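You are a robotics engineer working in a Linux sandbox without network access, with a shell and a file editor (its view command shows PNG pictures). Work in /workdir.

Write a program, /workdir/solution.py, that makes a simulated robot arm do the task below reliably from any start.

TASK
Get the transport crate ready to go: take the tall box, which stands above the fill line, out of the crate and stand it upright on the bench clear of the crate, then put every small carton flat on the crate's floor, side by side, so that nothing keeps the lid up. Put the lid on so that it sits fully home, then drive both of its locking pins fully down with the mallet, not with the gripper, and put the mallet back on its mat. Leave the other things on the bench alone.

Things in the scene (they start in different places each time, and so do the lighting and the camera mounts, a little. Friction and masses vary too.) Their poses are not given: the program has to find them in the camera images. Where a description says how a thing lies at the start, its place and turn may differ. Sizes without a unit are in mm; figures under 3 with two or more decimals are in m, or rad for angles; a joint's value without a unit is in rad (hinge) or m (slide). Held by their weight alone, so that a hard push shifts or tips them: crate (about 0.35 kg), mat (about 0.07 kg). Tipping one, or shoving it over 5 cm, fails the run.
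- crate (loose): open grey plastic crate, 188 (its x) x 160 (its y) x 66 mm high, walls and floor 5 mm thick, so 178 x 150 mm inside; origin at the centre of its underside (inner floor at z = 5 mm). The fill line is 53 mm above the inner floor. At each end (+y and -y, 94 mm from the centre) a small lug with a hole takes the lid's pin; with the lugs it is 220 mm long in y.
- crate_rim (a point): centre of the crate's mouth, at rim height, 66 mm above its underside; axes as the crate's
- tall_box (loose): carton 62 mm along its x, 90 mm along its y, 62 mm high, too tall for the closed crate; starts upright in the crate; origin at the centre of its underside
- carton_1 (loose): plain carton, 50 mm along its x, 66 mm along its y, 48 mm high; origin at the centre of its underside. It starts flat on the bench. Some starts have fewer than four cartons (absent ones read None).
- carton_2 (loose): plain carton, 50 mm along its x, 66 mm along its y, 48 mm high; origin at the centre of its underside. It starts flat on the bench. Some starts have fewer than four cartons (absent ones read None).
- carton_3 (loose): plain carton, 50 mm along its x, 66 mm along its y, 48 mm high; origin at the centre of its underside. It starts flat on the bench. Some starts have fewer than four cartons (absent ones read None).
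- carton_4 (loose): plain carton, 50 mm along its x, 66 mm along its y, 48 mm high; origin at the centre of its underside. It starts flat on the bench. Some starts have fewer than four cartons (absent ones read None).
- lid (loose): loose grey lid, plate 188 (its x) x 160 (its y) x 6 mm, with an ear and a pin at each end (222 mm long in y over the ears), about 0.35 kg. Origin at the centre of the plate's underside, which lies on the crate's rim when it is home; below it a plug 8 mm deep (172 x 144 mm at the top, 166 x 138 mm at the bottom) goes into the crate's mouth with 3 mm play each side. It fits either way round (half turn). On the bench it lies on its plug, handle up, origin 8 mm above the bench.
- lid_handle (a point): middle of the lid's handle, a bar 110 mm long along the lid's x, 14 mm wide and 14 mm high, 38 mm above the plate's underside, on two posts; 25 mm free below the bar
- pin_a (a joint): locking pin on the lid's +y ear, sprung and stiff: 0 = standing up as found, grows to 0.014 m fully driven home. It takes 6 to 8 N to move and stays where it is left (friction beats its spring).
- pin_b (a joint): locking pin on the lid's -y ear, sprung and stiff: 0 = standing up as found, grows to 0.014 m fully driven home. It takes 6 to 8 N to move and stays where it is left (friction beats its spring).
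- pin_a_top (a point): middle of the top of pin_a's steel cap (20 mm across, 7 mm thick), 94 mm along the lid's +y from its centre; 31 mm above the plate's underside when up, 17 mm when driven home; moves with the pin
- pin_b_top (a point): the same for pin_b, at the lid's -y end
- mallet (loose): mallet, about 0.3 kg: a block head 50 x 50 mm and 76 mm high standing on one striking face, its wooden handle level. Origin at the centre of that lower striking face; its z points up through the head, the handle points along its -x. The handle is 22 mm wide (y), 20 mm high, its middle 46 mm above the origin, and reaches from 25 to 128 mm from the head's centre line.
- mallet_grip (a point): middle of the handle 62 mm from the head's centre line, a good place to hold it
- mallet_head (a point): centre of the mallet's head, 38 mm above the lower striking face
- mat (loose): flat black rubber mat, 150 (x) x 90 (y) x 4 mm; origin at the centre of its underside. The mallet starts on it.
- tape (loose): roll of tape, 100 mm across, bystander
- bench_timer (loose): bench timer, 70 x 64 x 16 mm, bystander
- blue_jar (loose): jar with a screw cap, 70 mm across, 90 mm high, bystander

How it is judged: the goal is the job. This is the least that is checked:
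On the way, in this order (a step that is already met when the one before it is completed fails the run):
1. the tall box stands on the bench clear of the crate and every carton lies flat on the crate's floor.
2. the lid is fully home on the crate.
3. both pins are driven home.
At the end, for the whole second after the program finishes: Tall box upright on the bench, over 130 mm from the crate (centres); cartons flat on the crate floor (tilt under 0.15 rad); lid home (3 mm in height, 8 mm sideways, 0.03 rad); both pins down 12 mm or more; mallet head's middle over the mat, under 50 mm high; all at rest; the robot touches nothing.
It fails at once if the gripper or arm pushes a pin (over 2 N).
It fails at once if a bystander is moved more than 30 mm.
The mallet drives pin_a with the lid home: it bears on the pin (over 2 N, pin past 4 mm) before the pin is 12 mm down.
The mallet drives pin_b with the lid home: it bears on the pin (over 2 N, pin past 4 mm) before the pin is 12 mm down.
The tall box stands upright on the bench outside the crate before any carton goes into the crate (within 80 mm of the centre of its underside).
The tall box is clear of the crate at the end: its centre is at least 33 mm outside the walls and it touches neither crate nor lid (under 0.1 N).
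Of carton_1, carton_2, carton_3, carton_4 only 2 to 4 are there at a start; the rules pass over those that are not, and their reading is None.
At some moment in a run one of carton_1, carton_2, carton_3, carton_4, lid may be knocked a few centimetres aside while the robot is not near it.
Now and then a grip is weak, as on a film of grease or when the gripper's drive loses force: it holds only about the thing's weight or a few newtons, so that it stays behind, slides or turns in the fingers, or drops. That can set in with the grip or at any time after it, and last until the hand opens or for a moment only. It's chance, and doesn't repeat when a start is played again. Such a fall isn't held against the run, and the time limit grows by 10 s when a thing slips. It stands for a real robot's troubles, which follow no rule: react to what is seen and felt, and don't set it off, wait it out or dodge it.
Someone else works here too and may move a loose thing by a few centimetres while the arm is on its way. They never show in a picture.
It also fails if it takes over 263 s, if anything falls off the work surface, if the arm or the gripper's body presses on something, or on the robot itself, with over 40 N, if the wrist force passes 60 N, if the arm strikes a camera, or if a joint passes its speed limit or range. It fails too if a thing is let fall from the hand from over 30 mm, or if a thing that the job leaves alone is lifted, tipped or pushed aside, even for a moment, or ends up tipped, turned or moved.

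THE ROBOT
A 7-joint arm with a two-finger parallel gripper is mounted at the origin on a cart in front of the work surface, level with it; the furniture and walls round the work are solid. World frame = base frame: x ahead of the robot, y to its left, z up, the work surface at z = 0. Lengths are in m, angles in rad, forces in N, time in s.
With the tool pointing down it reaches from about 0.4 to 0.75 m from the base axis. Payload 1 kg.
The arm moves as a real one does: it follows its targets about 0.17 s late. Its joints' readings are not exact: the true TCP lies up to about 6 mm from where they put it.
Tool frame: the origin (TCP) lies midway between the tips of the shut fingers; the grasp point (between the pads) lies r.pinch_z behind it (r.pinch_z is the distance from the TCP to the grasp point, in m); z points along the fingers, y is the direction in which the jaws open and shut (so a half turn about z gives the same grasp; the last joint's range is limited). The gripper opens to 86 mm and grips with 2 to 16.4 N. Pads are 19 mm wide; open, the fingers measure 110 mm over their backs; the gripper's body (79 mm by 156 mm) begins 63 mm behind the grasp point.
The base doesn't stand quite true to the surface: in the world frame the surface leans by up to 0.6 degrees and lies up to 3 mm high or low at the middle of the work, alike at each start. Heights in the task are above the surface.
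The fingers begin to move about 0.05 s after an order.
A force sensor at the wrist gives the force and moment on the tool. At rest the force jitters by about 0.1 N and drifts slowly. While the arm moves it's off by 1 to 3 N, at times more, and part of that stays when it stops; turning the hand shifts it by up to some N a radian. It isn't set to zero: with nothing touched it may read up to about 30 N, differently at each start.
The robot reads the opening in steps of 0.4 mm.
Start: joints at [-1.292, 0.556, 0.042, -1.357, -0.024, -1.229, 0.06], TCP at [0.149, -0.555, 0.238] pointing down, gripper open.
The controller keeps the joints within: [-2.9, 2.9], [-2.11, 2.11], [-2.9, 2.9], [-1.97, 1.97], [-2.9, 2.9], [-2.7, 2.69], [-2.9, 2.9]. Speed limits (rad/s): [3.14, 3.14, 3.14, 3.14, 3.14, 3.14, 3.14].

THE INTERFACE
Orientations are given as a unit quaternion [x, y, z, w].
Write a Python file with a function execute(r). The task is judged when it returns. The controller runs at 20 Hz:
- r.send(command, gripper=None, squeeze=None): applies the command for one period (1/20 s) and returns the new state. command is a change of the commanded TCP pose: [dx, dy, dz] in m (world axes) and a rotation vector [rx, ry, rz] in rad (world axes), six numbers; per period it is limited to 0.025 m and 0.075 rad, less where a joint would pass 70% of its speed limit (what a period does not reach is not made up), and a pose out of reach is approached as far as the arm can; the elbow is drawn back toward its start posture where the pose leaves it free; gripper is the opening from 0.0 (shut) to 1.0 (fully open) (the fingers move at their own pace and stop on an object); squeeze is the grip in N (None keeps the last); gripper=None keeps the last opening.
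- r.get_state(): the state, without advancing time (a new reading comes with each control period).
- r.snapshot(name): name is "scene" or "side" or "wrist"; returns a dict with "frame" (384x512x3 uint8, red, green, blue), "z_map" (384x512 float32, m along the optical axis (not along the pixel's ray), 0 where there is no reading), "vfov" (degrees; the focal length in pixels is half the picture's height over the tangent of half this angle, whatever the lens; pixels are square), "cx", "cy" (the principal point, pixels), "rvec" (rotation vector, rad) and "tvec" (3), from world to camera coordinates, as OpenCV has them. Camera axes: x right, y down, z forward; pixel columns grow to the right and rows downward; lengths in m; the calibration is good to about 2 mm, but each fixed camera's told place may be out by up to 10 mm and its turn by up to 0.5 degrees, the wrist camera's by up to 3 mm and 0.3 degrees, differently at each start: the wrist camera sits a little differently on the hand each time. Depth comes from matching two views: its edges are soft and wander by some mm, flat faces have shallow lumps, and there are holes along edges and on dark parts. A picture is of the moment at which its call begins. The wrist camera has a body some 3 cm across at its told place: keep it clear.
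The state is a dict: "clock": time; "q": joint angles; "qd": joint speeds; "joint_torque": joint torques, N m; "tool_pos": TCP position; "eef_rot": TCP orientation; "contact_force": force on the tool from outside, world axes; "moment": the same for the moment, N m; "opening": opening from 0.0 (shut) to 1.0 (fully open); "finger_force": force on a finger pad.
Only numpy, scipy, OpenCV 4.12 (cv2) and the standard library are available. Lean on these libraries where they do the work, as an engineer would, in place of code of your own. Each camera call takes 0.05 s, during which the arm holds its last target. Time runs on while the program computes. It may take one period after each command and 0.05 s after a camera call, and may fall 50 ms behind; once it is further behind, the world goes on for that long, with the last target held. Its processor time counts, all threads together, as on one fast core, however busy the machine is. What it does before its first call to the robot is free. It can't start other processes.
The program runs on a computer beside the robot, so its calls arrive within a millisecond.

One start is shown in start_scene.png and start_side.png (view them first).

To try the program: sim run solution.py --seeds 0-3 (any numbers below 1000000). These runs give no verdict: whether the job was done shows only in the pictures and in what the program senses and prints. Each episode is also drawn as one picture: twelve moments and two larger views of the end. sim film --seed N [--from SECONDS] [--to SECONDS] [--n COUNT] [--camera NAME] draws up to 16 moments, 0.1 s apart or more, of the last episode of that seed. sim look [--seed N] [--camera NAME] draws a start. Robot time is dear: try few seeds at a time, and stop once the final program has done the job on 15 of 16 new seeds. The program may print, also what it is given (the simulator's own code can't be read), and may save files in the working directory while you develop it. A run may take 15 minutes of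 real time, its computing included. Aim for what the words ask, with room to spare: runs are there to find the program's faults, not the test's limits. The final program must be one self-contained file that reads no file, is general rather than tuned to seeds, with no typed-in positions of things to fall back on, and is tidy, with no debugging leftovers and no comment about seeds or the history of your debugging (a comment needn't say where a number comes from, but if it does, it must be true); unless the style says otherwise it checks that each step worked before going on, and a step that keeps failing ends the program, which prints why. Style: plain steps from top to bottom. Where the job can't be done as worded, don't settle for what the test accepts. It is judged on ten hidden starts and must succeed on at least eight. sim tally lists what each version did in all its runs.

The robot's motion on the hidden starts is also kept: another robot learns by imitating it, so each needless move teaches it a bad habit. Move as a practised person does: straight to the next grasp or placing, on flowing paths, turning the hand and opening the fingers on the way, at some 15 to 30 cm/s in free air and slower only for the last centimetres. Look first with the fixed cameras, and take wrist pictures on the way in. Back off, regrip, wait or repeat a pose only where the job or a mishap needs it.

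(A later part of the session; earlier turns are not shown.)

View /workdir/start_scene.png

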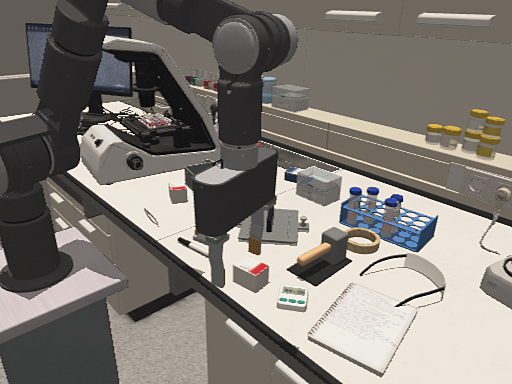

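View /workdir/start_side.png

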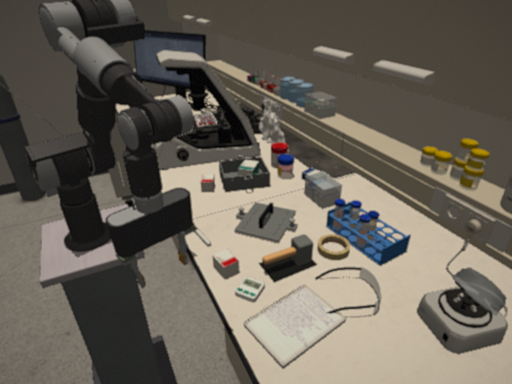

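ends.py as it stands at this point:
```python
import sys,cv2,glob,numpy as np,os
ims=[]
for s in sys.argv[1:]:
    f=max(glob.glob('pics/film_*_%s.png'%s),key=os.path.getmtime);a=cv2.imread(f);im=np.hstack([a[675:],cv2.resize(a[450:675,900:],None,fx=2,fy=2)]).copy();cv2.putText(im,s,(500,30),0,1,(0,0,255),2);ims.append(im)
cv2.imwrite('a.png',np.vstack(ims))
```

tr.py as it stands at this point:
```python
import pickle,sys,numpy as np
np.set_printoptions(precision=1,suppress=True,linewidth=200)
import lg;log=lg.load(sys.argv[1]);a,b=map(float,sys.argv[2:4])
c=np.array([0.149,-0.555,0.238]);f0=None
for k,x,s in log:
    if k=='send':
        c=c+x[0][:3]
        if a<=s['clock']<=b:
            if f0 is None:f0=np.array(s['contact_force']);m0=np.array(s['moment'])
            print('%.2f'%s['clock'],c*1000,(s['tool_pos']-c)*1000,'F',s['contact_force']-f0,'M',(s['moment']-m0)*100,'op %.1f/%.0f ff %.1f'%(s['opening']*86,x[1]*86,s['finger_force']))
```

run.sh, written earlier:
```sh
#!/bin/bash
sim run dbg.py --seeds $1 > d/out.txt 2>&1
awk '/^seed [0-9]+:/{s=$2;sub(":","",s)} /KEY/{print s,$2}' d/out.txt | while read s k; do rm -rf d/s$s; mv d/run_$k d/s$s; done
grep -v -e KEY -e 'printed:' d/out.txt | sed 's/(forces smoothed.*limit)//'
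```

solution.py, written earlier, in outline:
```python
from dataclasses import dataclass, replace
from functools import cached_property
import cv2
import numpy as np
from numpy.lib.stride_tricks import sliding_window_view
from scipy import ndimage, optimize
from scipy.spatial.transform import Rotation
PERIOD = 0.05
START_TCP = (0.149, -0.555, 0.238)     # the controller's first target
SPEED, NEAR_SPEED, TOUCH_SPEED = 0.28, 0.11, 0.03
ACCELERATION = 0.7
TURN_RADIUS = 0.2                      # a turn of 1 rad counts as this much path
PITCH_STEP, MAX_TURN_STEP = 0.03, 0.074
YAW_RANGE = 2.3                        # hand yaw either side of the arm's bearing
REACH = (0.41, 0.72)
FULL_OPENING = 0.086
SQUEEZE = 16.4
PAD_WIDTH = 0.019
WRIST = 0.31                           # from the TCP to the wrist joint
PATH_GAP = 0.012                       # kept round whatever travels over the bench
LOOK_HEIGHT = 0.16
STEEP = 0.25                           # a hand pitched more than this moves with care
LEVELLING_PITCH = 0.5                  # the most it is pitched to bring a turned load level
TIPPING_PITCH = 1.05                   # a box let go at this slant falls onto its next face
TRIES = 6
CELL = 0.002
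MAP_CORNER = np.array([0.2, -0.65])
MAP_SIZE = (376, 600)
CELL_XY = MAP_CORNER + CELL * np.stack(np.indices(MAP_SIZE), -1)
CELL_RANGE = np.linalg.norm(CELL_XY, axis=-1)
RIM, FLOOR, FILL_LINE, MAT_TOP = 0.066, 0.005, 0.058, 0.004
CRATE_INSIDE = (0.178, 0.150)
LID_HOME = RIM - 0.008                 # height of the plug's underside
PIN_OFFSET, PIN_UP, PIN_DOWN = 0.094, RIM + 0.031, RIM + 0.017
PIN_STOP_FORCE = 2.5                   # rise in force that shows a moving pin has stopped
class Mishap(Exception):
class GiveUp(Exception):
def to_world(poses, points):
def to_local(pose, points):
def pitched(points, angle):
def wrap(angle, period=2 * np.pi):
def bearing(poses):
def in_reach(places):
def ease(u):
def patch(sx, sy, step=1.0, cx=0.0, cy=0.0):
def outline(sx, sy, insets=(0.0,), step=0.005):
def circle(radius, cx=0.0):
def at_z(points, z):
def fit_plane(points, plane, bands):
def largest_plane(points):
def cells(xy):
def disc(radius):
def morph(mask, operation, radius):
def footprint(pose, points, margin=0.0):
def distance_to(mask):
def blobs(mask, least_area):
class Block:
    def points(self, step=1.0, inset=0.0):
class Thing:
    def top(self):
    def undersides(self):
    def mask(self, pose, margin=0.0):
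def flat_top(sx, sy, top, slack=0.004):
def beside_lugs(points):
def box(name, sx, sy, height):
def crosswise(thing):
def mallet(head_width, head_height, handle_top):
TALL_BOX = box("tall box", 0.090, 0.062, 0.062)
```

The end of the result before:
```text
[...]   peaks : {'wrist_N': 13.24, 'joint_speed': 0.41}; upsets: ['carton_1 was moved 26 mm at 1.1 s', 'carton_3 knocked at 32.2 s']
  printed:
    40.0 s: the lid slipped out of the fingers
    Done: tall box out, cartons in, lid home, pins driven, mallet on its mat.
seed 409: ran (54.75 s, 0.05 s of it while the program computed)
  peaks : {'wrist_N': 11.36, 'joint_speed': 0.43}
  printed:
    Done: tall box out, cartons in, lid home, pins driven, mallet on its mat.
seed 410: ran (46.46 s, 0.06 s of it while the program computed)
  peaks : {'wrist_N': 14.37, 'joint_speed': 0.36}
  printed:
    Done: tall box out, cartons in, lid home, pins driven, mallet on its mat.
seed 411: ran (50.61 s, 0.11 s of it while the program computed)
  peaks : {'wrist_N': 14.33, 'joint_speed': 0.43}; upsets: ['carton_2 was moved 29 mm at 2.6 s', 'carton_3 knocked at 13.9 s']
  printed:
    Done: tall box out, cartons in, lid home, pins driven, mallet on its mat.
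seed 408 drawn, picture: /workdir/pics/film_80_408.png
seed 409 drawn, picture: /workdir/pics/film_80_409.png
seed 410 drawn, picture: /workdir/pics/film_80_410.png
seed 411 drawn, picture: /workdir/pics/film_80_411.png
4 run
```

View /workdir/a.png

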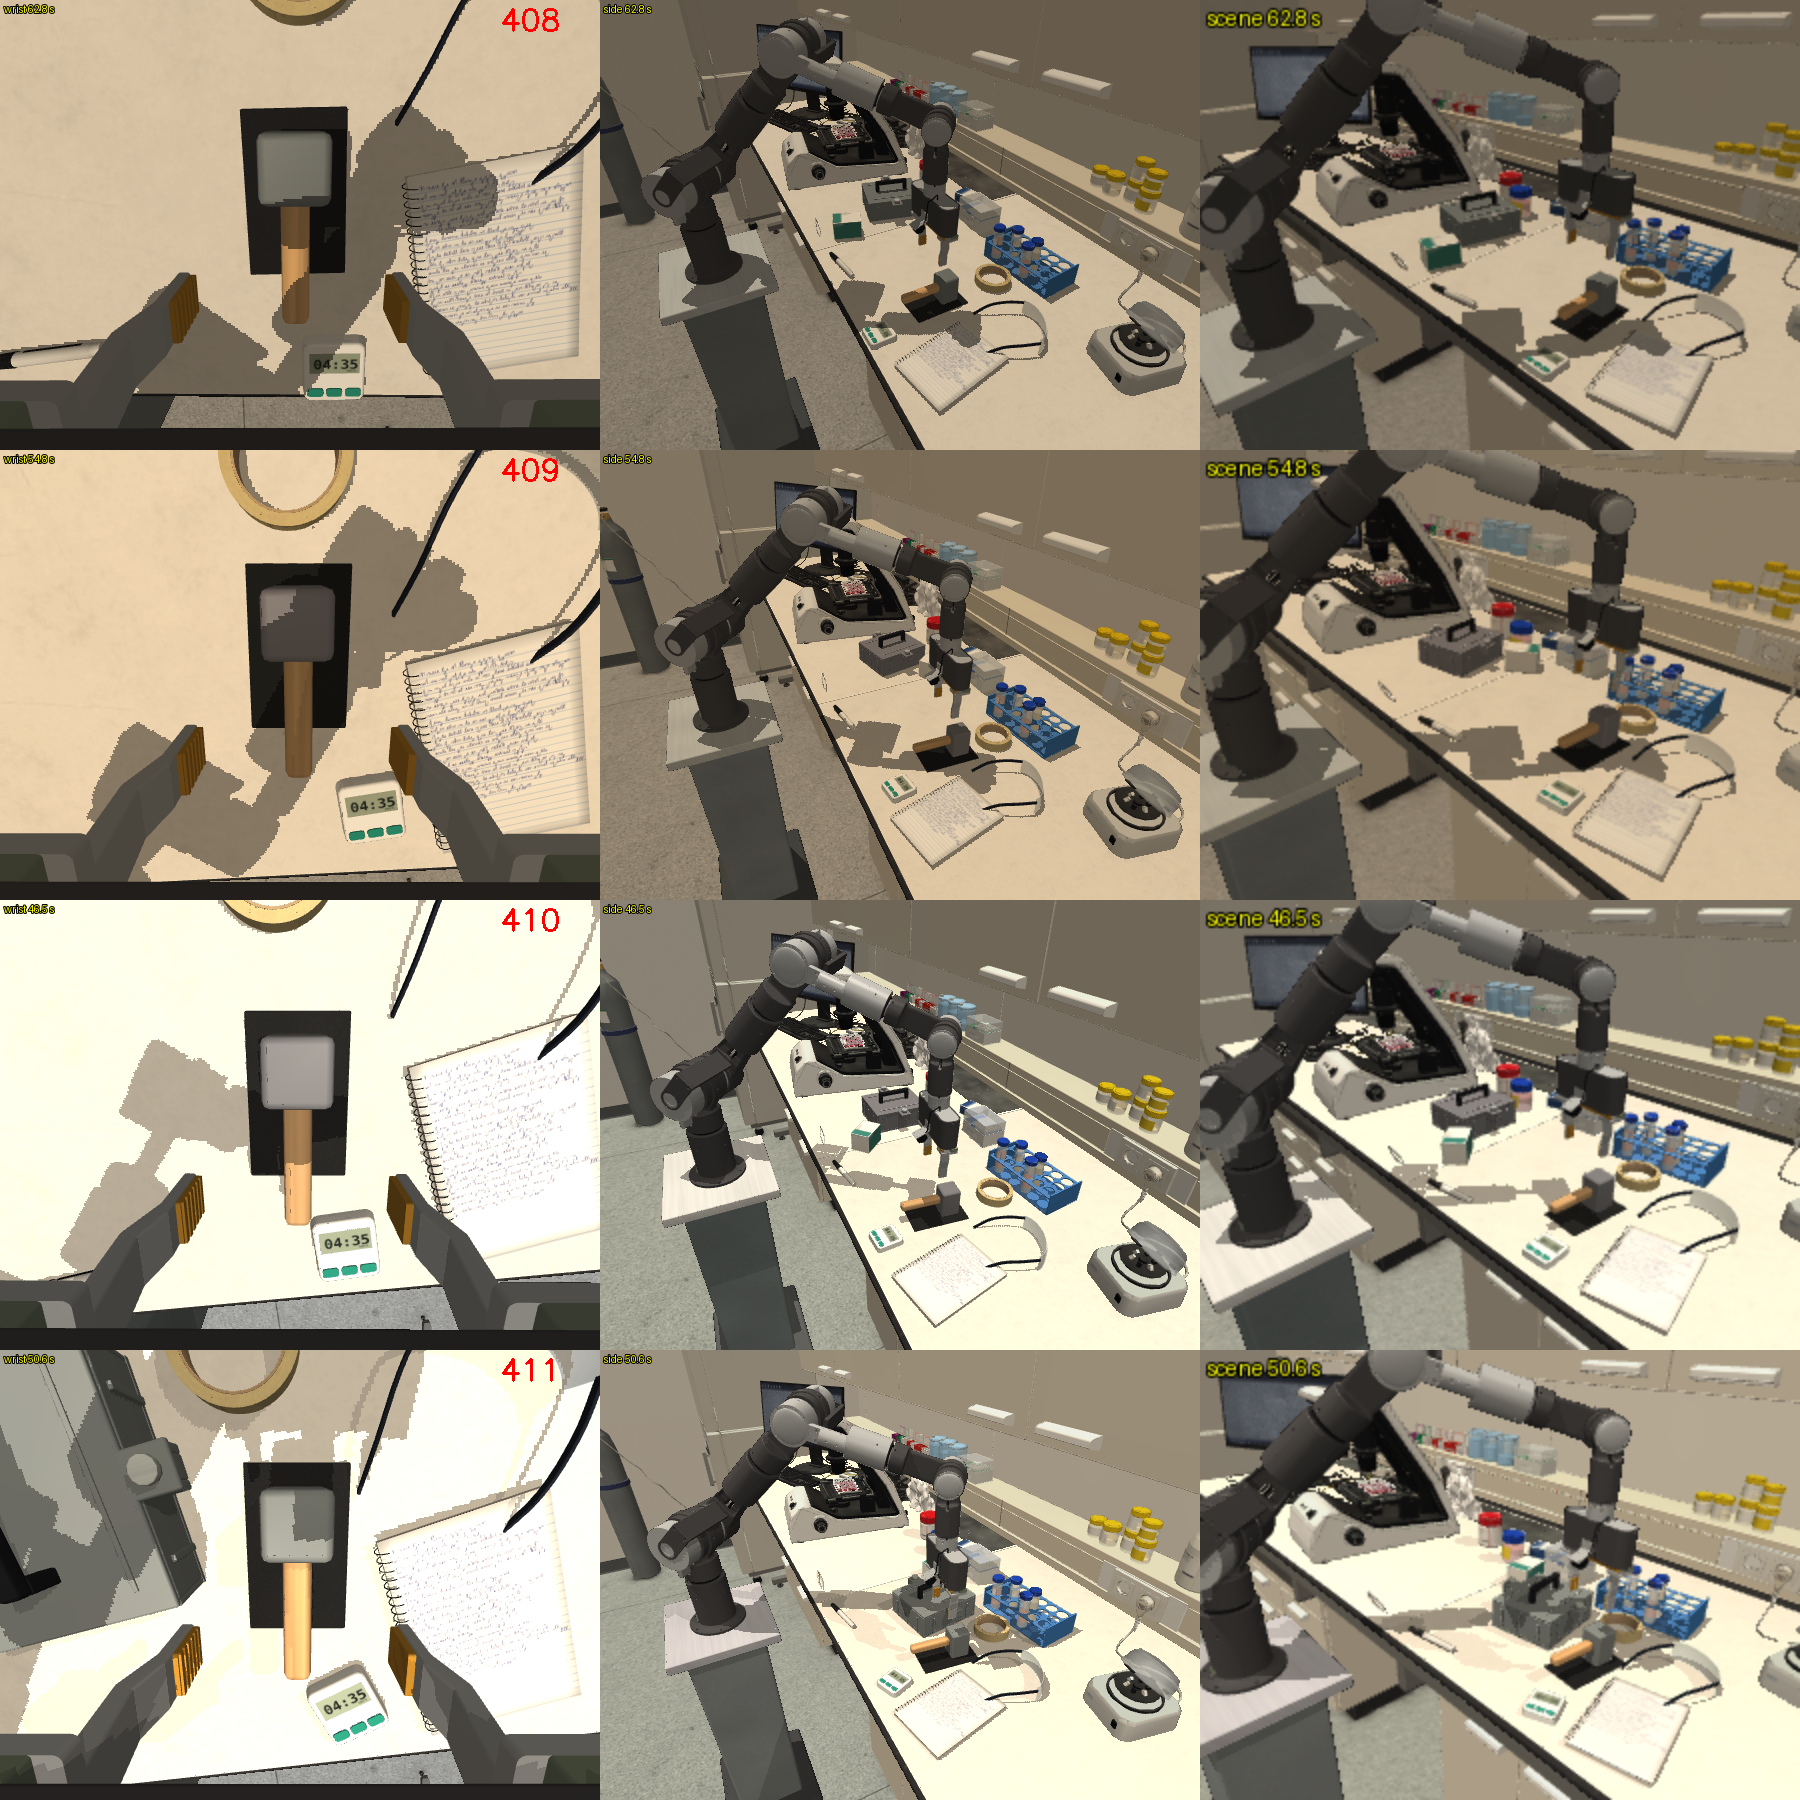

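```bash
cd /workdir && sim film --seed 408 --from 38.5 --to 46 --n 16 --camera side | awk '{print $2}' | xargs -I{} cp {} b.png; sim run solution.py --seeds 412-415 | sed 's/(forces smoothed.*limit)//'; python3 ends.py 412 413 414 415; md5sum solution.py; sim tally | tail -12
```

View /workdir/b.png

View /workdir/a.png

```text
seed 412: stopped at 31.25 s: the arm or the gripper's body pressed on something with over 40 N (arm wrist1 on microscope_c22) (31.25 s, 0.05 s of it while the program computed)
  peaks : {'wrist_N': 9.45, 'joint_speed': 0.38}; upsets: ['lid knocked at 13.2 s']
seed 413: ran (61.01 s, 0.06 s of it while the program computed)
  peaks : {'wrist_N': 13.74, 'joint_speed': 0.46}; upsets: ['carton_1 was moved 29 mm at 23.1 s']
  printed:
    Done: tall box out, cartons in, lid home, pins driven, mallet on its mat.
seed 414: ran (55.01 s, 0.06 s of it while the program computed)
  peaks : {'wrist_N': 10.91, 'joint_speed': 0.37}; upsets: ['carton_2 knocked at 37.9 s']
  printed:
    Done: tall box out, cartons in, lid home, pins driven, mallet on its mat.
seed 415: ran (56.4 s)
  peaks : {'wrist_N': 11.9, 'joint_speed': 0.38}; upsets: ['lid knocked at 27.6 s']
  printed:
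    Done: tall box out, cartons in, lid home, pins driven, mallet on its mat.
seed 412 drawn, picture: /workdir/pics/film_84_412.png
seed 413 drawn, picture: /workdir/pics/film_84_413.png
seed 414 drawn, picture: /workdir/pics/film_84_414.png
seed 415 drawn, picture: /workdir/pics/film_84_415.png
4 run
cc977eebced43c9b6a06803bdef79d80  solution.py
version 1, cap.py: 4 runs, on seeds 0-3; peak wrist force 0 N, highest fall 0 mm, largest shift of a thing to be left alone 0 mm
version 2, cap2.py: 2 runs, on seeds 0,3; peak wrist force 1 N, highest fall 0 mm, largest shift of a thing to be left alone 0 mm
version 3, cap.py: 16 runs, on seeds 0-15; peak wrist force 0 N, highest fall 0 mm, largest shift of a thing to be left alone 0 mm
version 4, cap3.py: 1 runs, on seeds 3; peak wrist force 1 N, highest fall 0 mm, largest shift of a thing to be left alone 0 mm
version 5, dbg.py: 2 runs, on seeds 3; peak wrist force 32 N, highest fall 0 mm, largest shift of a thing to be left alone 0 mm
version 6, dbg.py: 5 runs, on seeds 0-4; peak wrist force 11 N, highest fall 1 mm, largest shift of a thing to be left alone 0 mm
version 7, dbg.py: 7 runs, on seeds 4-10; peak wrist force 14 N, highest fall 0 mm, largest shift of a thing to be left alone 0 mm
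version 8, dbg.py: 19 runs, on seeds 3,8,11-15,100,200,301; peak wrist force 25 N, highest fall 48 mm, largest shift of a thing to be left alone 0 mm
version 9, solution.py: 4 runs, on seeds 100-103; peak wrist force 13 N, highest fall 0 mm, largest shift of a thing to be left alone 0 mm
version 10, solution.py: 4 runs, on seeds 200-203; peak wrist force 16 N, highest fall 0 mm, largest shift of a thing to be left alone 0 mm
version 11, solution.py: 4 runs, on seeds 300-303; peak wrist force 14 N, highest fall 0 mm, largest shift of a thing to be left alone 0 mm
version 12, solution.py as it stands: 16 runs, on seeds 400-415; peak wrist force 15 N, highest fall 0 mm, largest shift of a thing to be left alone 0 mm
```

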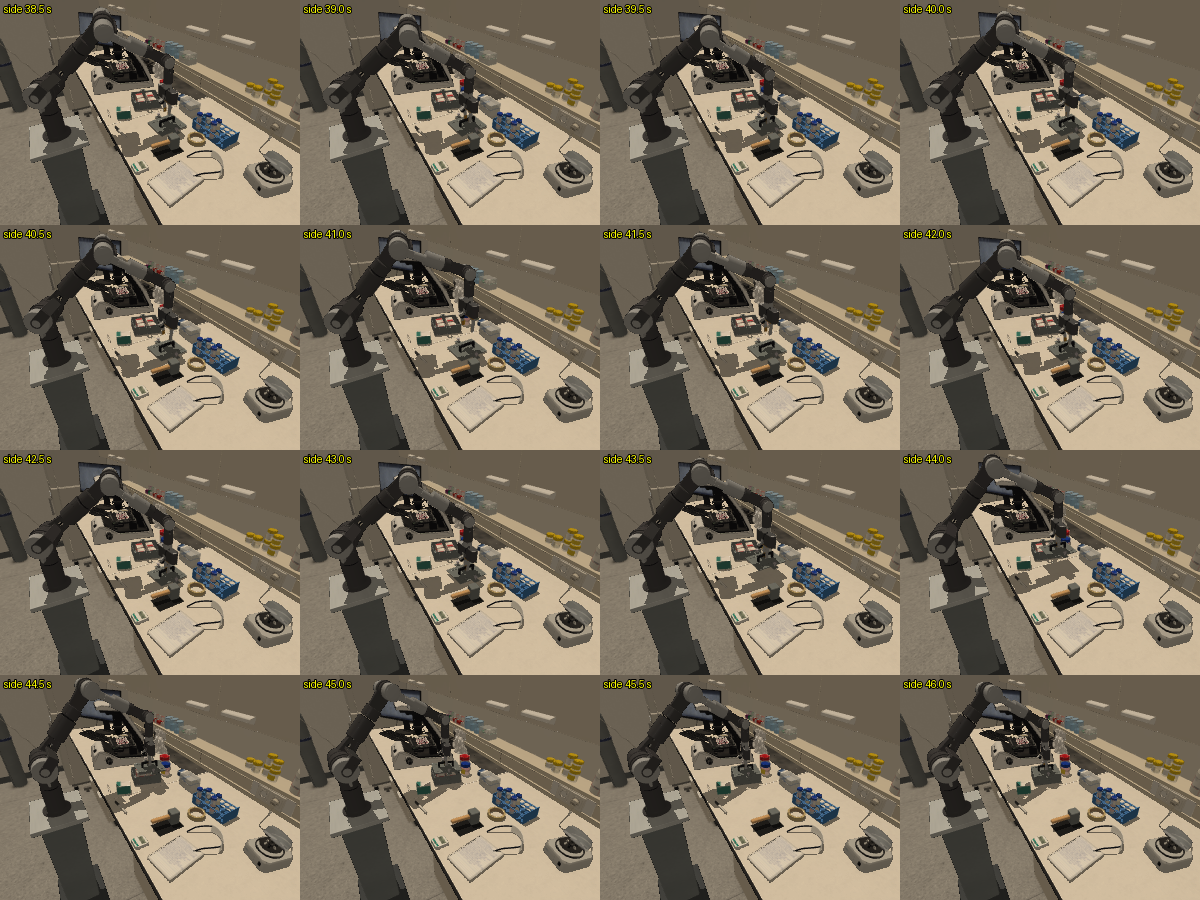

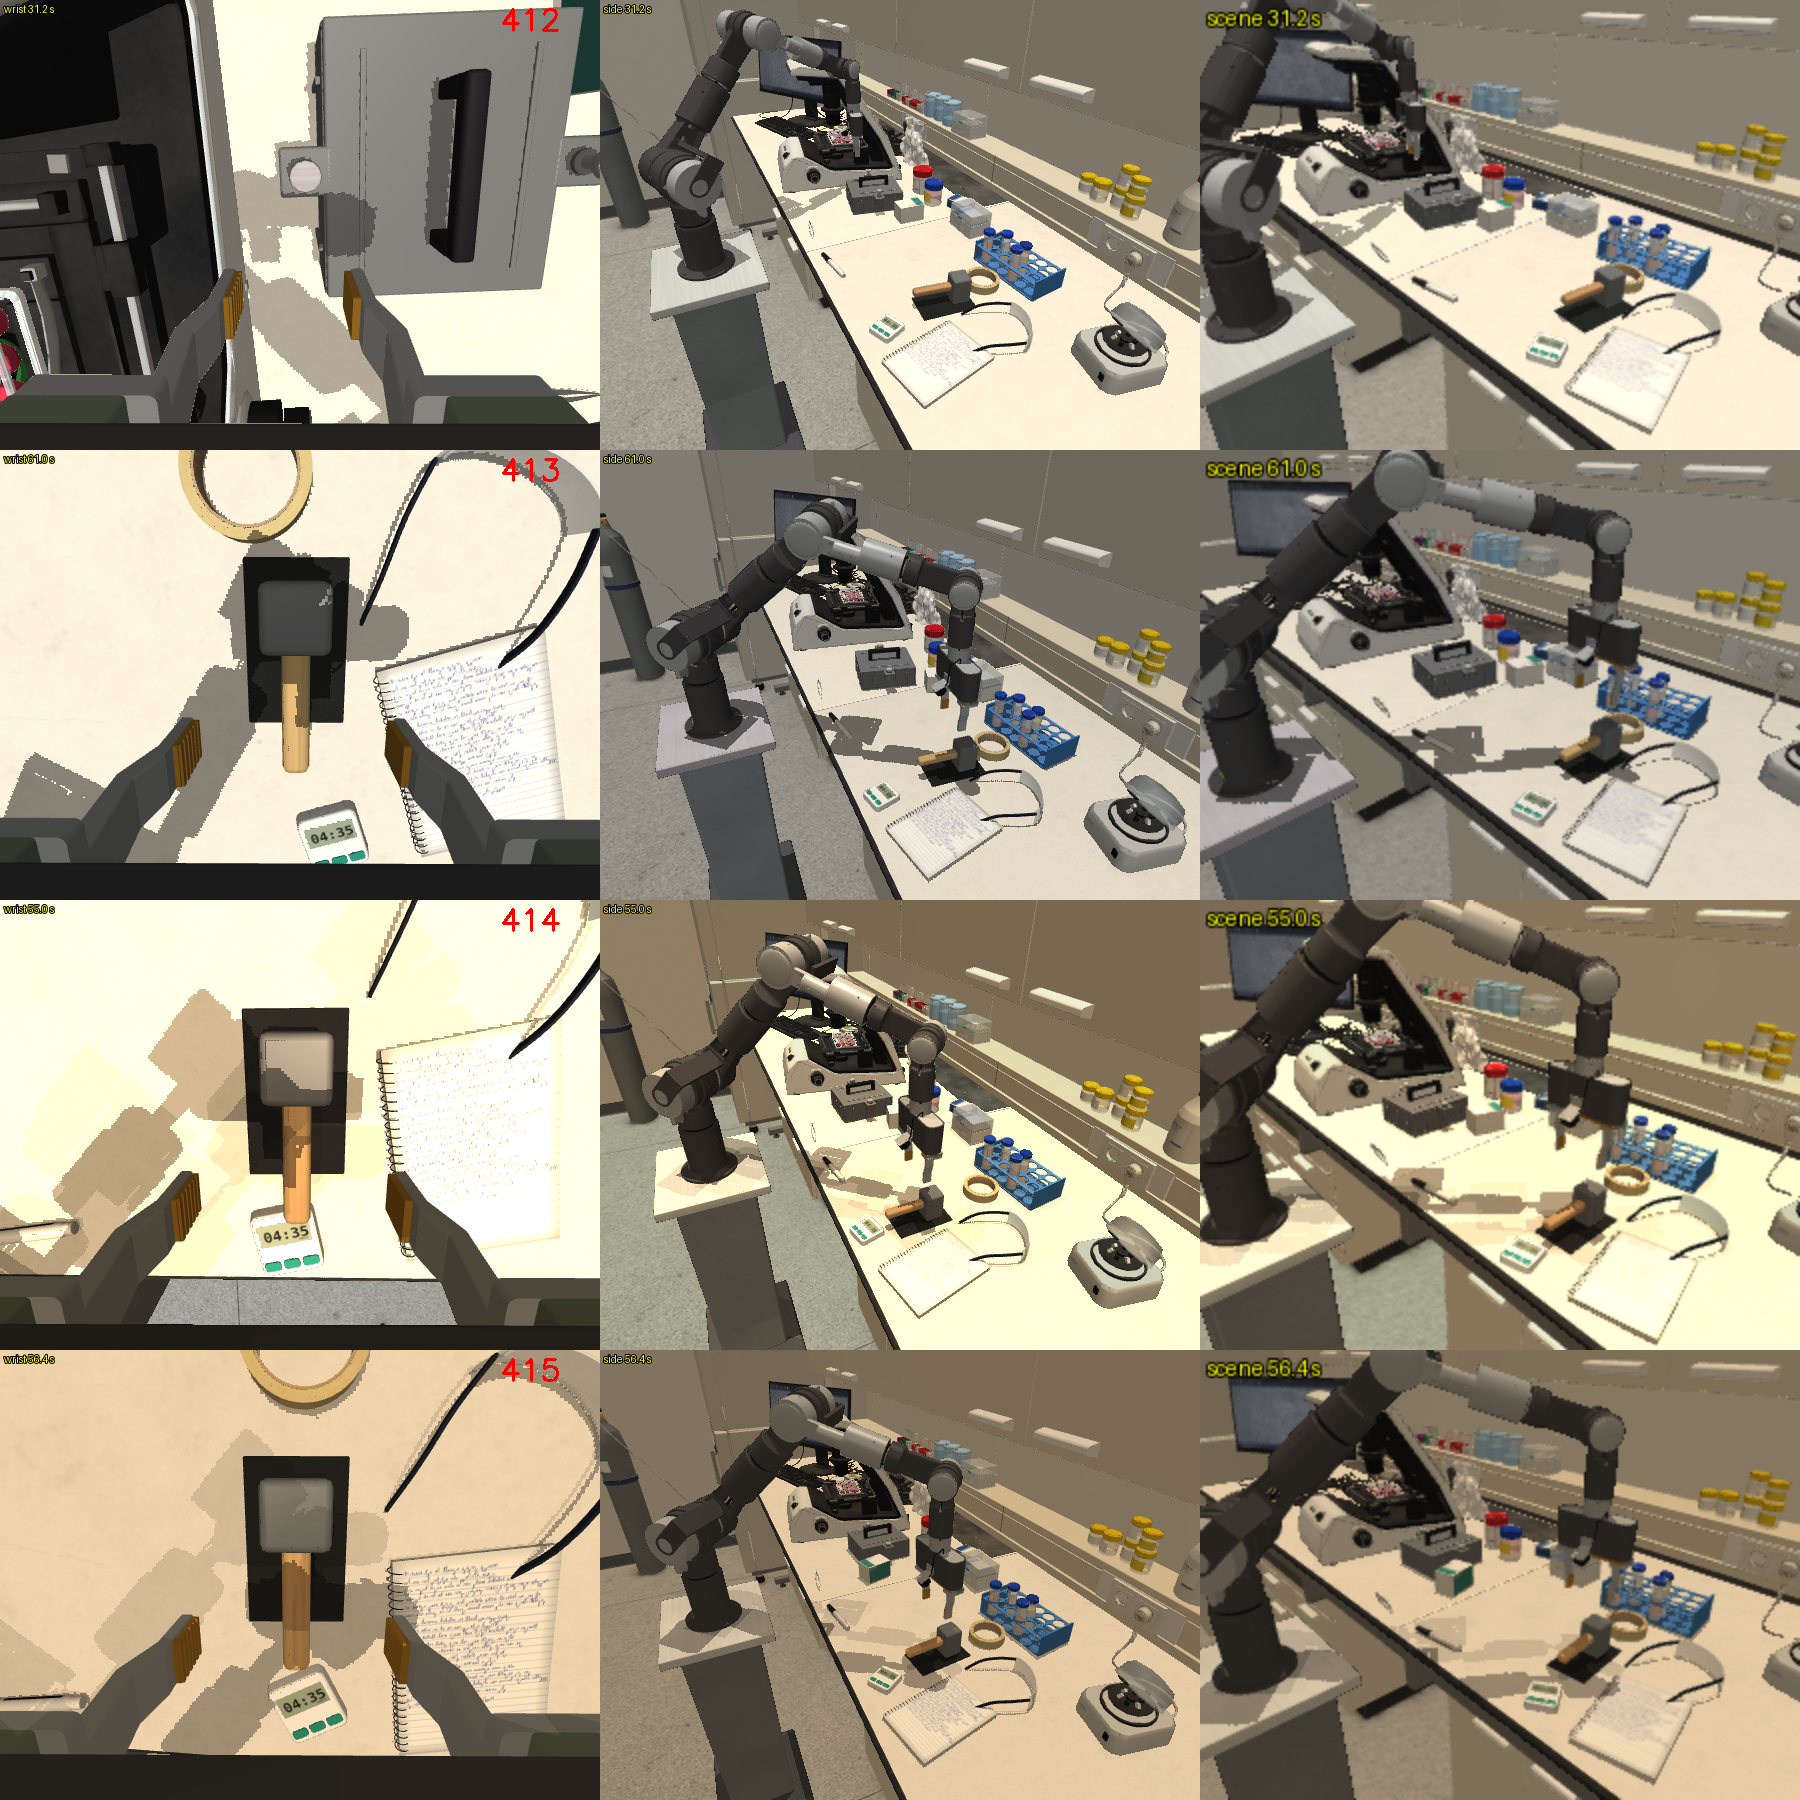

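```bash
cd /workdir && cp solution.py v3_15of16.py && ./run.sh 412; ls d/s412; grep -E "mallet|pose|arc" d/s412/log.txt | awk '$1>27'
```

```text
seed 412: stopped at 31.25 s: the arm or the gripper's body pressed on something with over 40 N (arm wrist1 on microscope_c22) (31.25 s, 0.05 s of it while the program computed)
  peaks : {'wrist_N': 9.45, 'joint_speed': 0.38}; upsets: ['lid knocked at 13.2 s']
seed 412 drawn, picture: /workdir/pics/film_85_412.png
1 run
00000.pkl
00100.pkl
00200.pkl
00300.pkl
00400.pkl
00500.pkl
00600.pkl
log.txt
27.05   pose [0.6151, 0.1542, 0.0885, -0.201] 
27.05   arc top 0.139
27.95   pose [0.615, 0.1543, 0.0892, -0.201] 
28.55   pose [0.6154, 0.1541, 0.0895, -0.2029] 
29.00   pose [0.6154, 0.1541, 0.0895, -0.2029] 
29.95   fit mallet [0.5851, -0.4263, 0.1965] base 0.0030 seen 0.05 agr 0.90 
29.95   fit mallet [0.6253, 0.3124, 3.0148] base 0.0030 seen 0.47 agr 0.71 
29.95   pose [0.568, 0.34, 0.0377, -0.2029] 
29.95   arc top 0.154
30.95   fit mallet [0.5315, 0.2575, -0.8484] base 0.0030 seen 0.56 agr 0.57 
30.95   pose [0.568, 0.34, 0.0379, -0.2029]
```

```bash
cd /workdir && python3 tr.py 412 30.7 31.3; cat > mm.py <<'E'
import sys,numpy as np,cv2,rp,lg,pickle
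import solution as S
sc=rp.run(sys.argv[1],[float(sys.argv[2])]);b=sc.bench
cm=lambda a,hi:cv2.applyColorMap(np.clip(np.nan_to_num(a)/hi*255,0,255).astype(np.uint8),cv2.COLORMAP_TURBO)
m=(b.shade<0.65)&(b.height>0.065)&(b.height<0.095)&(b.tall_distance>0.02)
A=cm(b.height,0.15);A[m]=255;B=cm(b.tall,0.5)
for im in A,B:
  for p in ([0.568,0.34],[0.5593,0.2455],sc.arm.state['tool_pos']):
    i,j=S.cells(p);cv2.circle(im,(int(j),int(i)),3,(255,0,255),-1)
  cv2.circle(im,(int(j),int(i)),40,(255,0,255),1)
cv2.imwrite('a.png',cv2.resize(np.vstack([x[25:330,50:][::-1,::-1] for x in (A,B)]),None,fx=2,fy=2,interpolation=0))
print(b.tall_distance[S.cells([0.568,0.34])])
E
python3 mm.py 412 31.12; sim film --seed 412 --from 30.8 --to 31.25 --n 4 --camera scene
```

View /workdir/a.png

```text
30.70 [605.1 194.7 151.6] [  7.2 -29.5  -9.7] F [0. 0. 0.] M [0. 0. 0.] op 45.8/46 ff 0.0
30.75 [601.6 208.2 152.9] [  8.8 -35.3  -7.4] F [-0.4 -0.2 -0.9] M [ 0.4 -0.3  0.1] op 45.8/46 ff 0.0
30.80 [598.2 221.8 153.6] [  9.9 -39.   -5. ] F [-0.5 -0.8 -0.5] M [ 1.6 -0.1 -0.2] op 45.8/46 ff 0.0
30.85 [594.7 235.3 153.7] [ 10.6 -41.1  -3. ] F [ 0.1 -1.1 -0.6] M [ 3.3 -0.2  0.4] op 45.8/46 ff 0.0
30.90 [591.2 248.9 153.7] [ 10.8 -42.2  -1.4] F [ 1.3 -0.1 -1.4] M [ 5.8 -0.6  0.8] op 45.8/46 ff 0.0
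30.95 [587.8 262.5 153.7] [ 10.8 -42.9   0.1] F [-1.4 -0.1 -1.9] M [ 5.8  2.2 -0.7] op 45.8/46 ff 0.0
31.05 [584.3 276.  153.5] [  8.4 -30.6   5.1] F [-0.5  1.9 -0.3] M [13.4  2.7 -1.3] op 45.8/46 ff 0.0
31.10 [580.9 289.6 152.9] [  9.3 -33.9   7.1] F [-0.5  0.7 -0.9] M [11.   3.7 -0.4] op 45.8/46 ff 0.0
31.15 [577.6 302.6 151.7] [ 10.5 -38.1   8.4] F [-1.9  8.4  0. ] M [41.1 27.7  7.7] op 45.8/46 ff 0.0
31.20 [574.7 313.7 149.9] [ 14.8 -51.3  12.4] F [-1.  -1.7  0.2] M [-18.7  15.8  -3.8] op 45.8/46 ff 0.0
diverged False
0.052756593
picture: /workdir/pics/part_8_412.png
```

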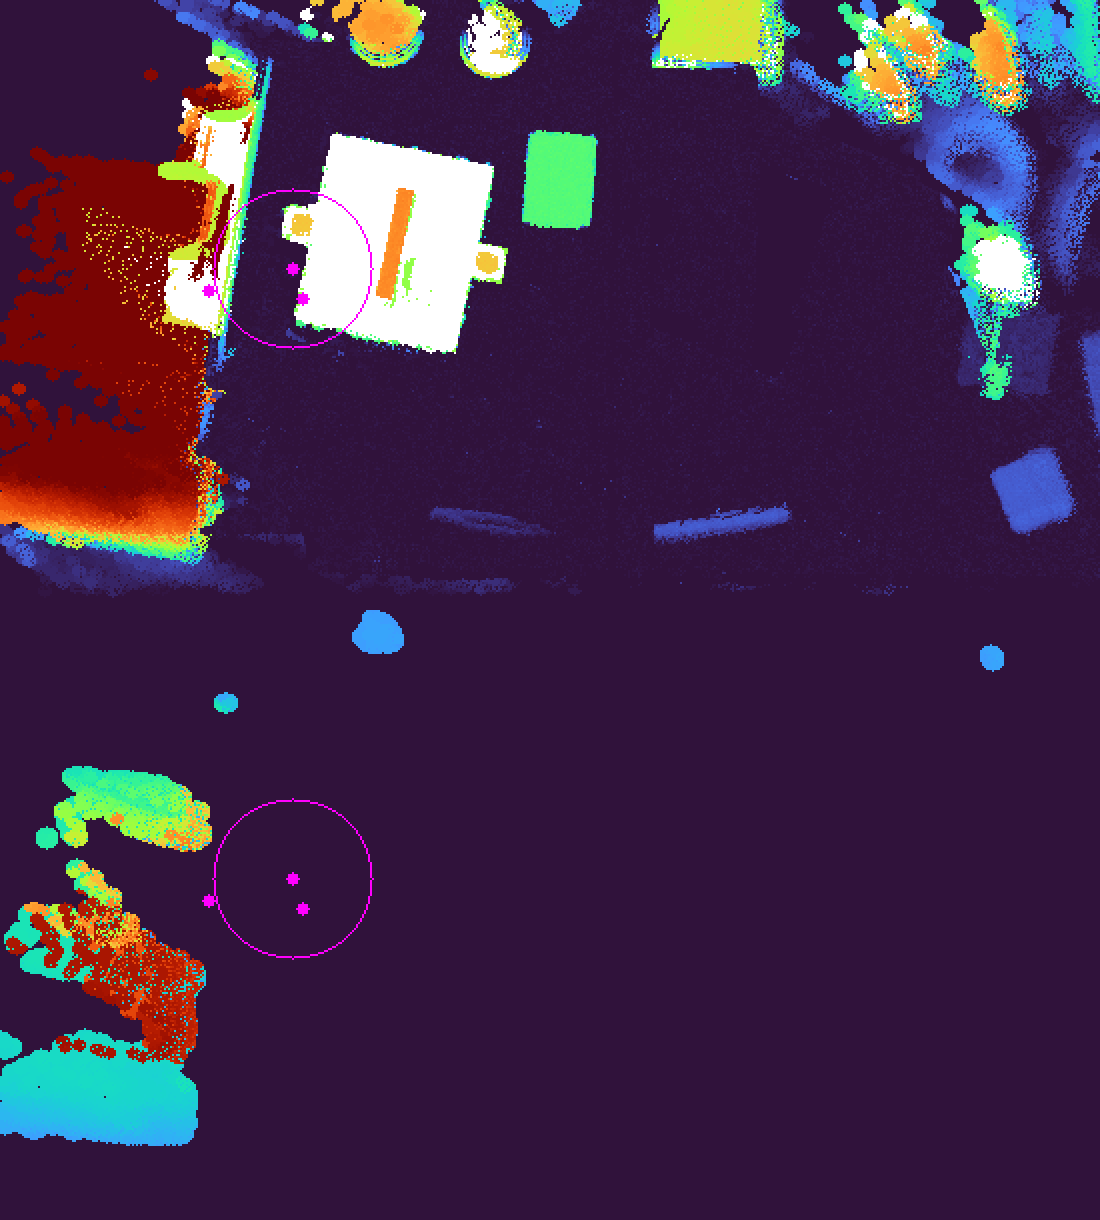

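```bash
cd /workdir && cat > mic.py <<'E'
import numpy as np,cv2,pickle,lg
import solution as S
def first(k):
    d={}
    for a,x,v in lg.load(k):
        if a=='snap':d.setdefault(x,v)
    return d
rows=[];crops=[]
for k in (412,200,8):
    d=first(k);ims=[np.full((500,500,3),40,np.uint8) for _ in range(3)]
    for name,col in (('scene',(0,255,255)),('side',(255,120,0))):
        P=S.point_cloud(d[name],0.06)[0];P=P[(P[:,0]>0.3)&(P[:,0]<0.8)&(P[:,1]>0.15)&(P[:,1]<0.65)&(P[:,2]<0.75)]
        for p in P:
            if p[2]>0.25:ims[0][int((0.75-p[2])*999),int((0.65-p[1])*999)]=col;ims[1][int((0.75-p[2])*999),int((p[0]-0.3)*999)]=col
            if p[2]>0.38 and (p[0]<0.68 or p[2]<0.5):ims[2][int((0.8-p[0])*999),int((0.65-p[1])*999)]=col
        if k==412:crops.append(cv2.resize(d[name]['frame'][:200,60:310,::-1],None,fx=3,fy=3))
    for im in ims:im[::50]//=1;im[::50,::4]=120;im[::4,::50]=120
    cv2.circle(ims[2],(int((0.65-0.2645)*1000),int((0.8-0.588)*1000)),5,(0,0,255),-1)
    rows.append(np.hstack(ims))
cv2.imwrite('a.png',np.vstack(rows[:2]+[np.hstack(crops)]))
E
python3 mic.py
```

View /workdir/a.png

View /workdir/pics/film_85_412.png

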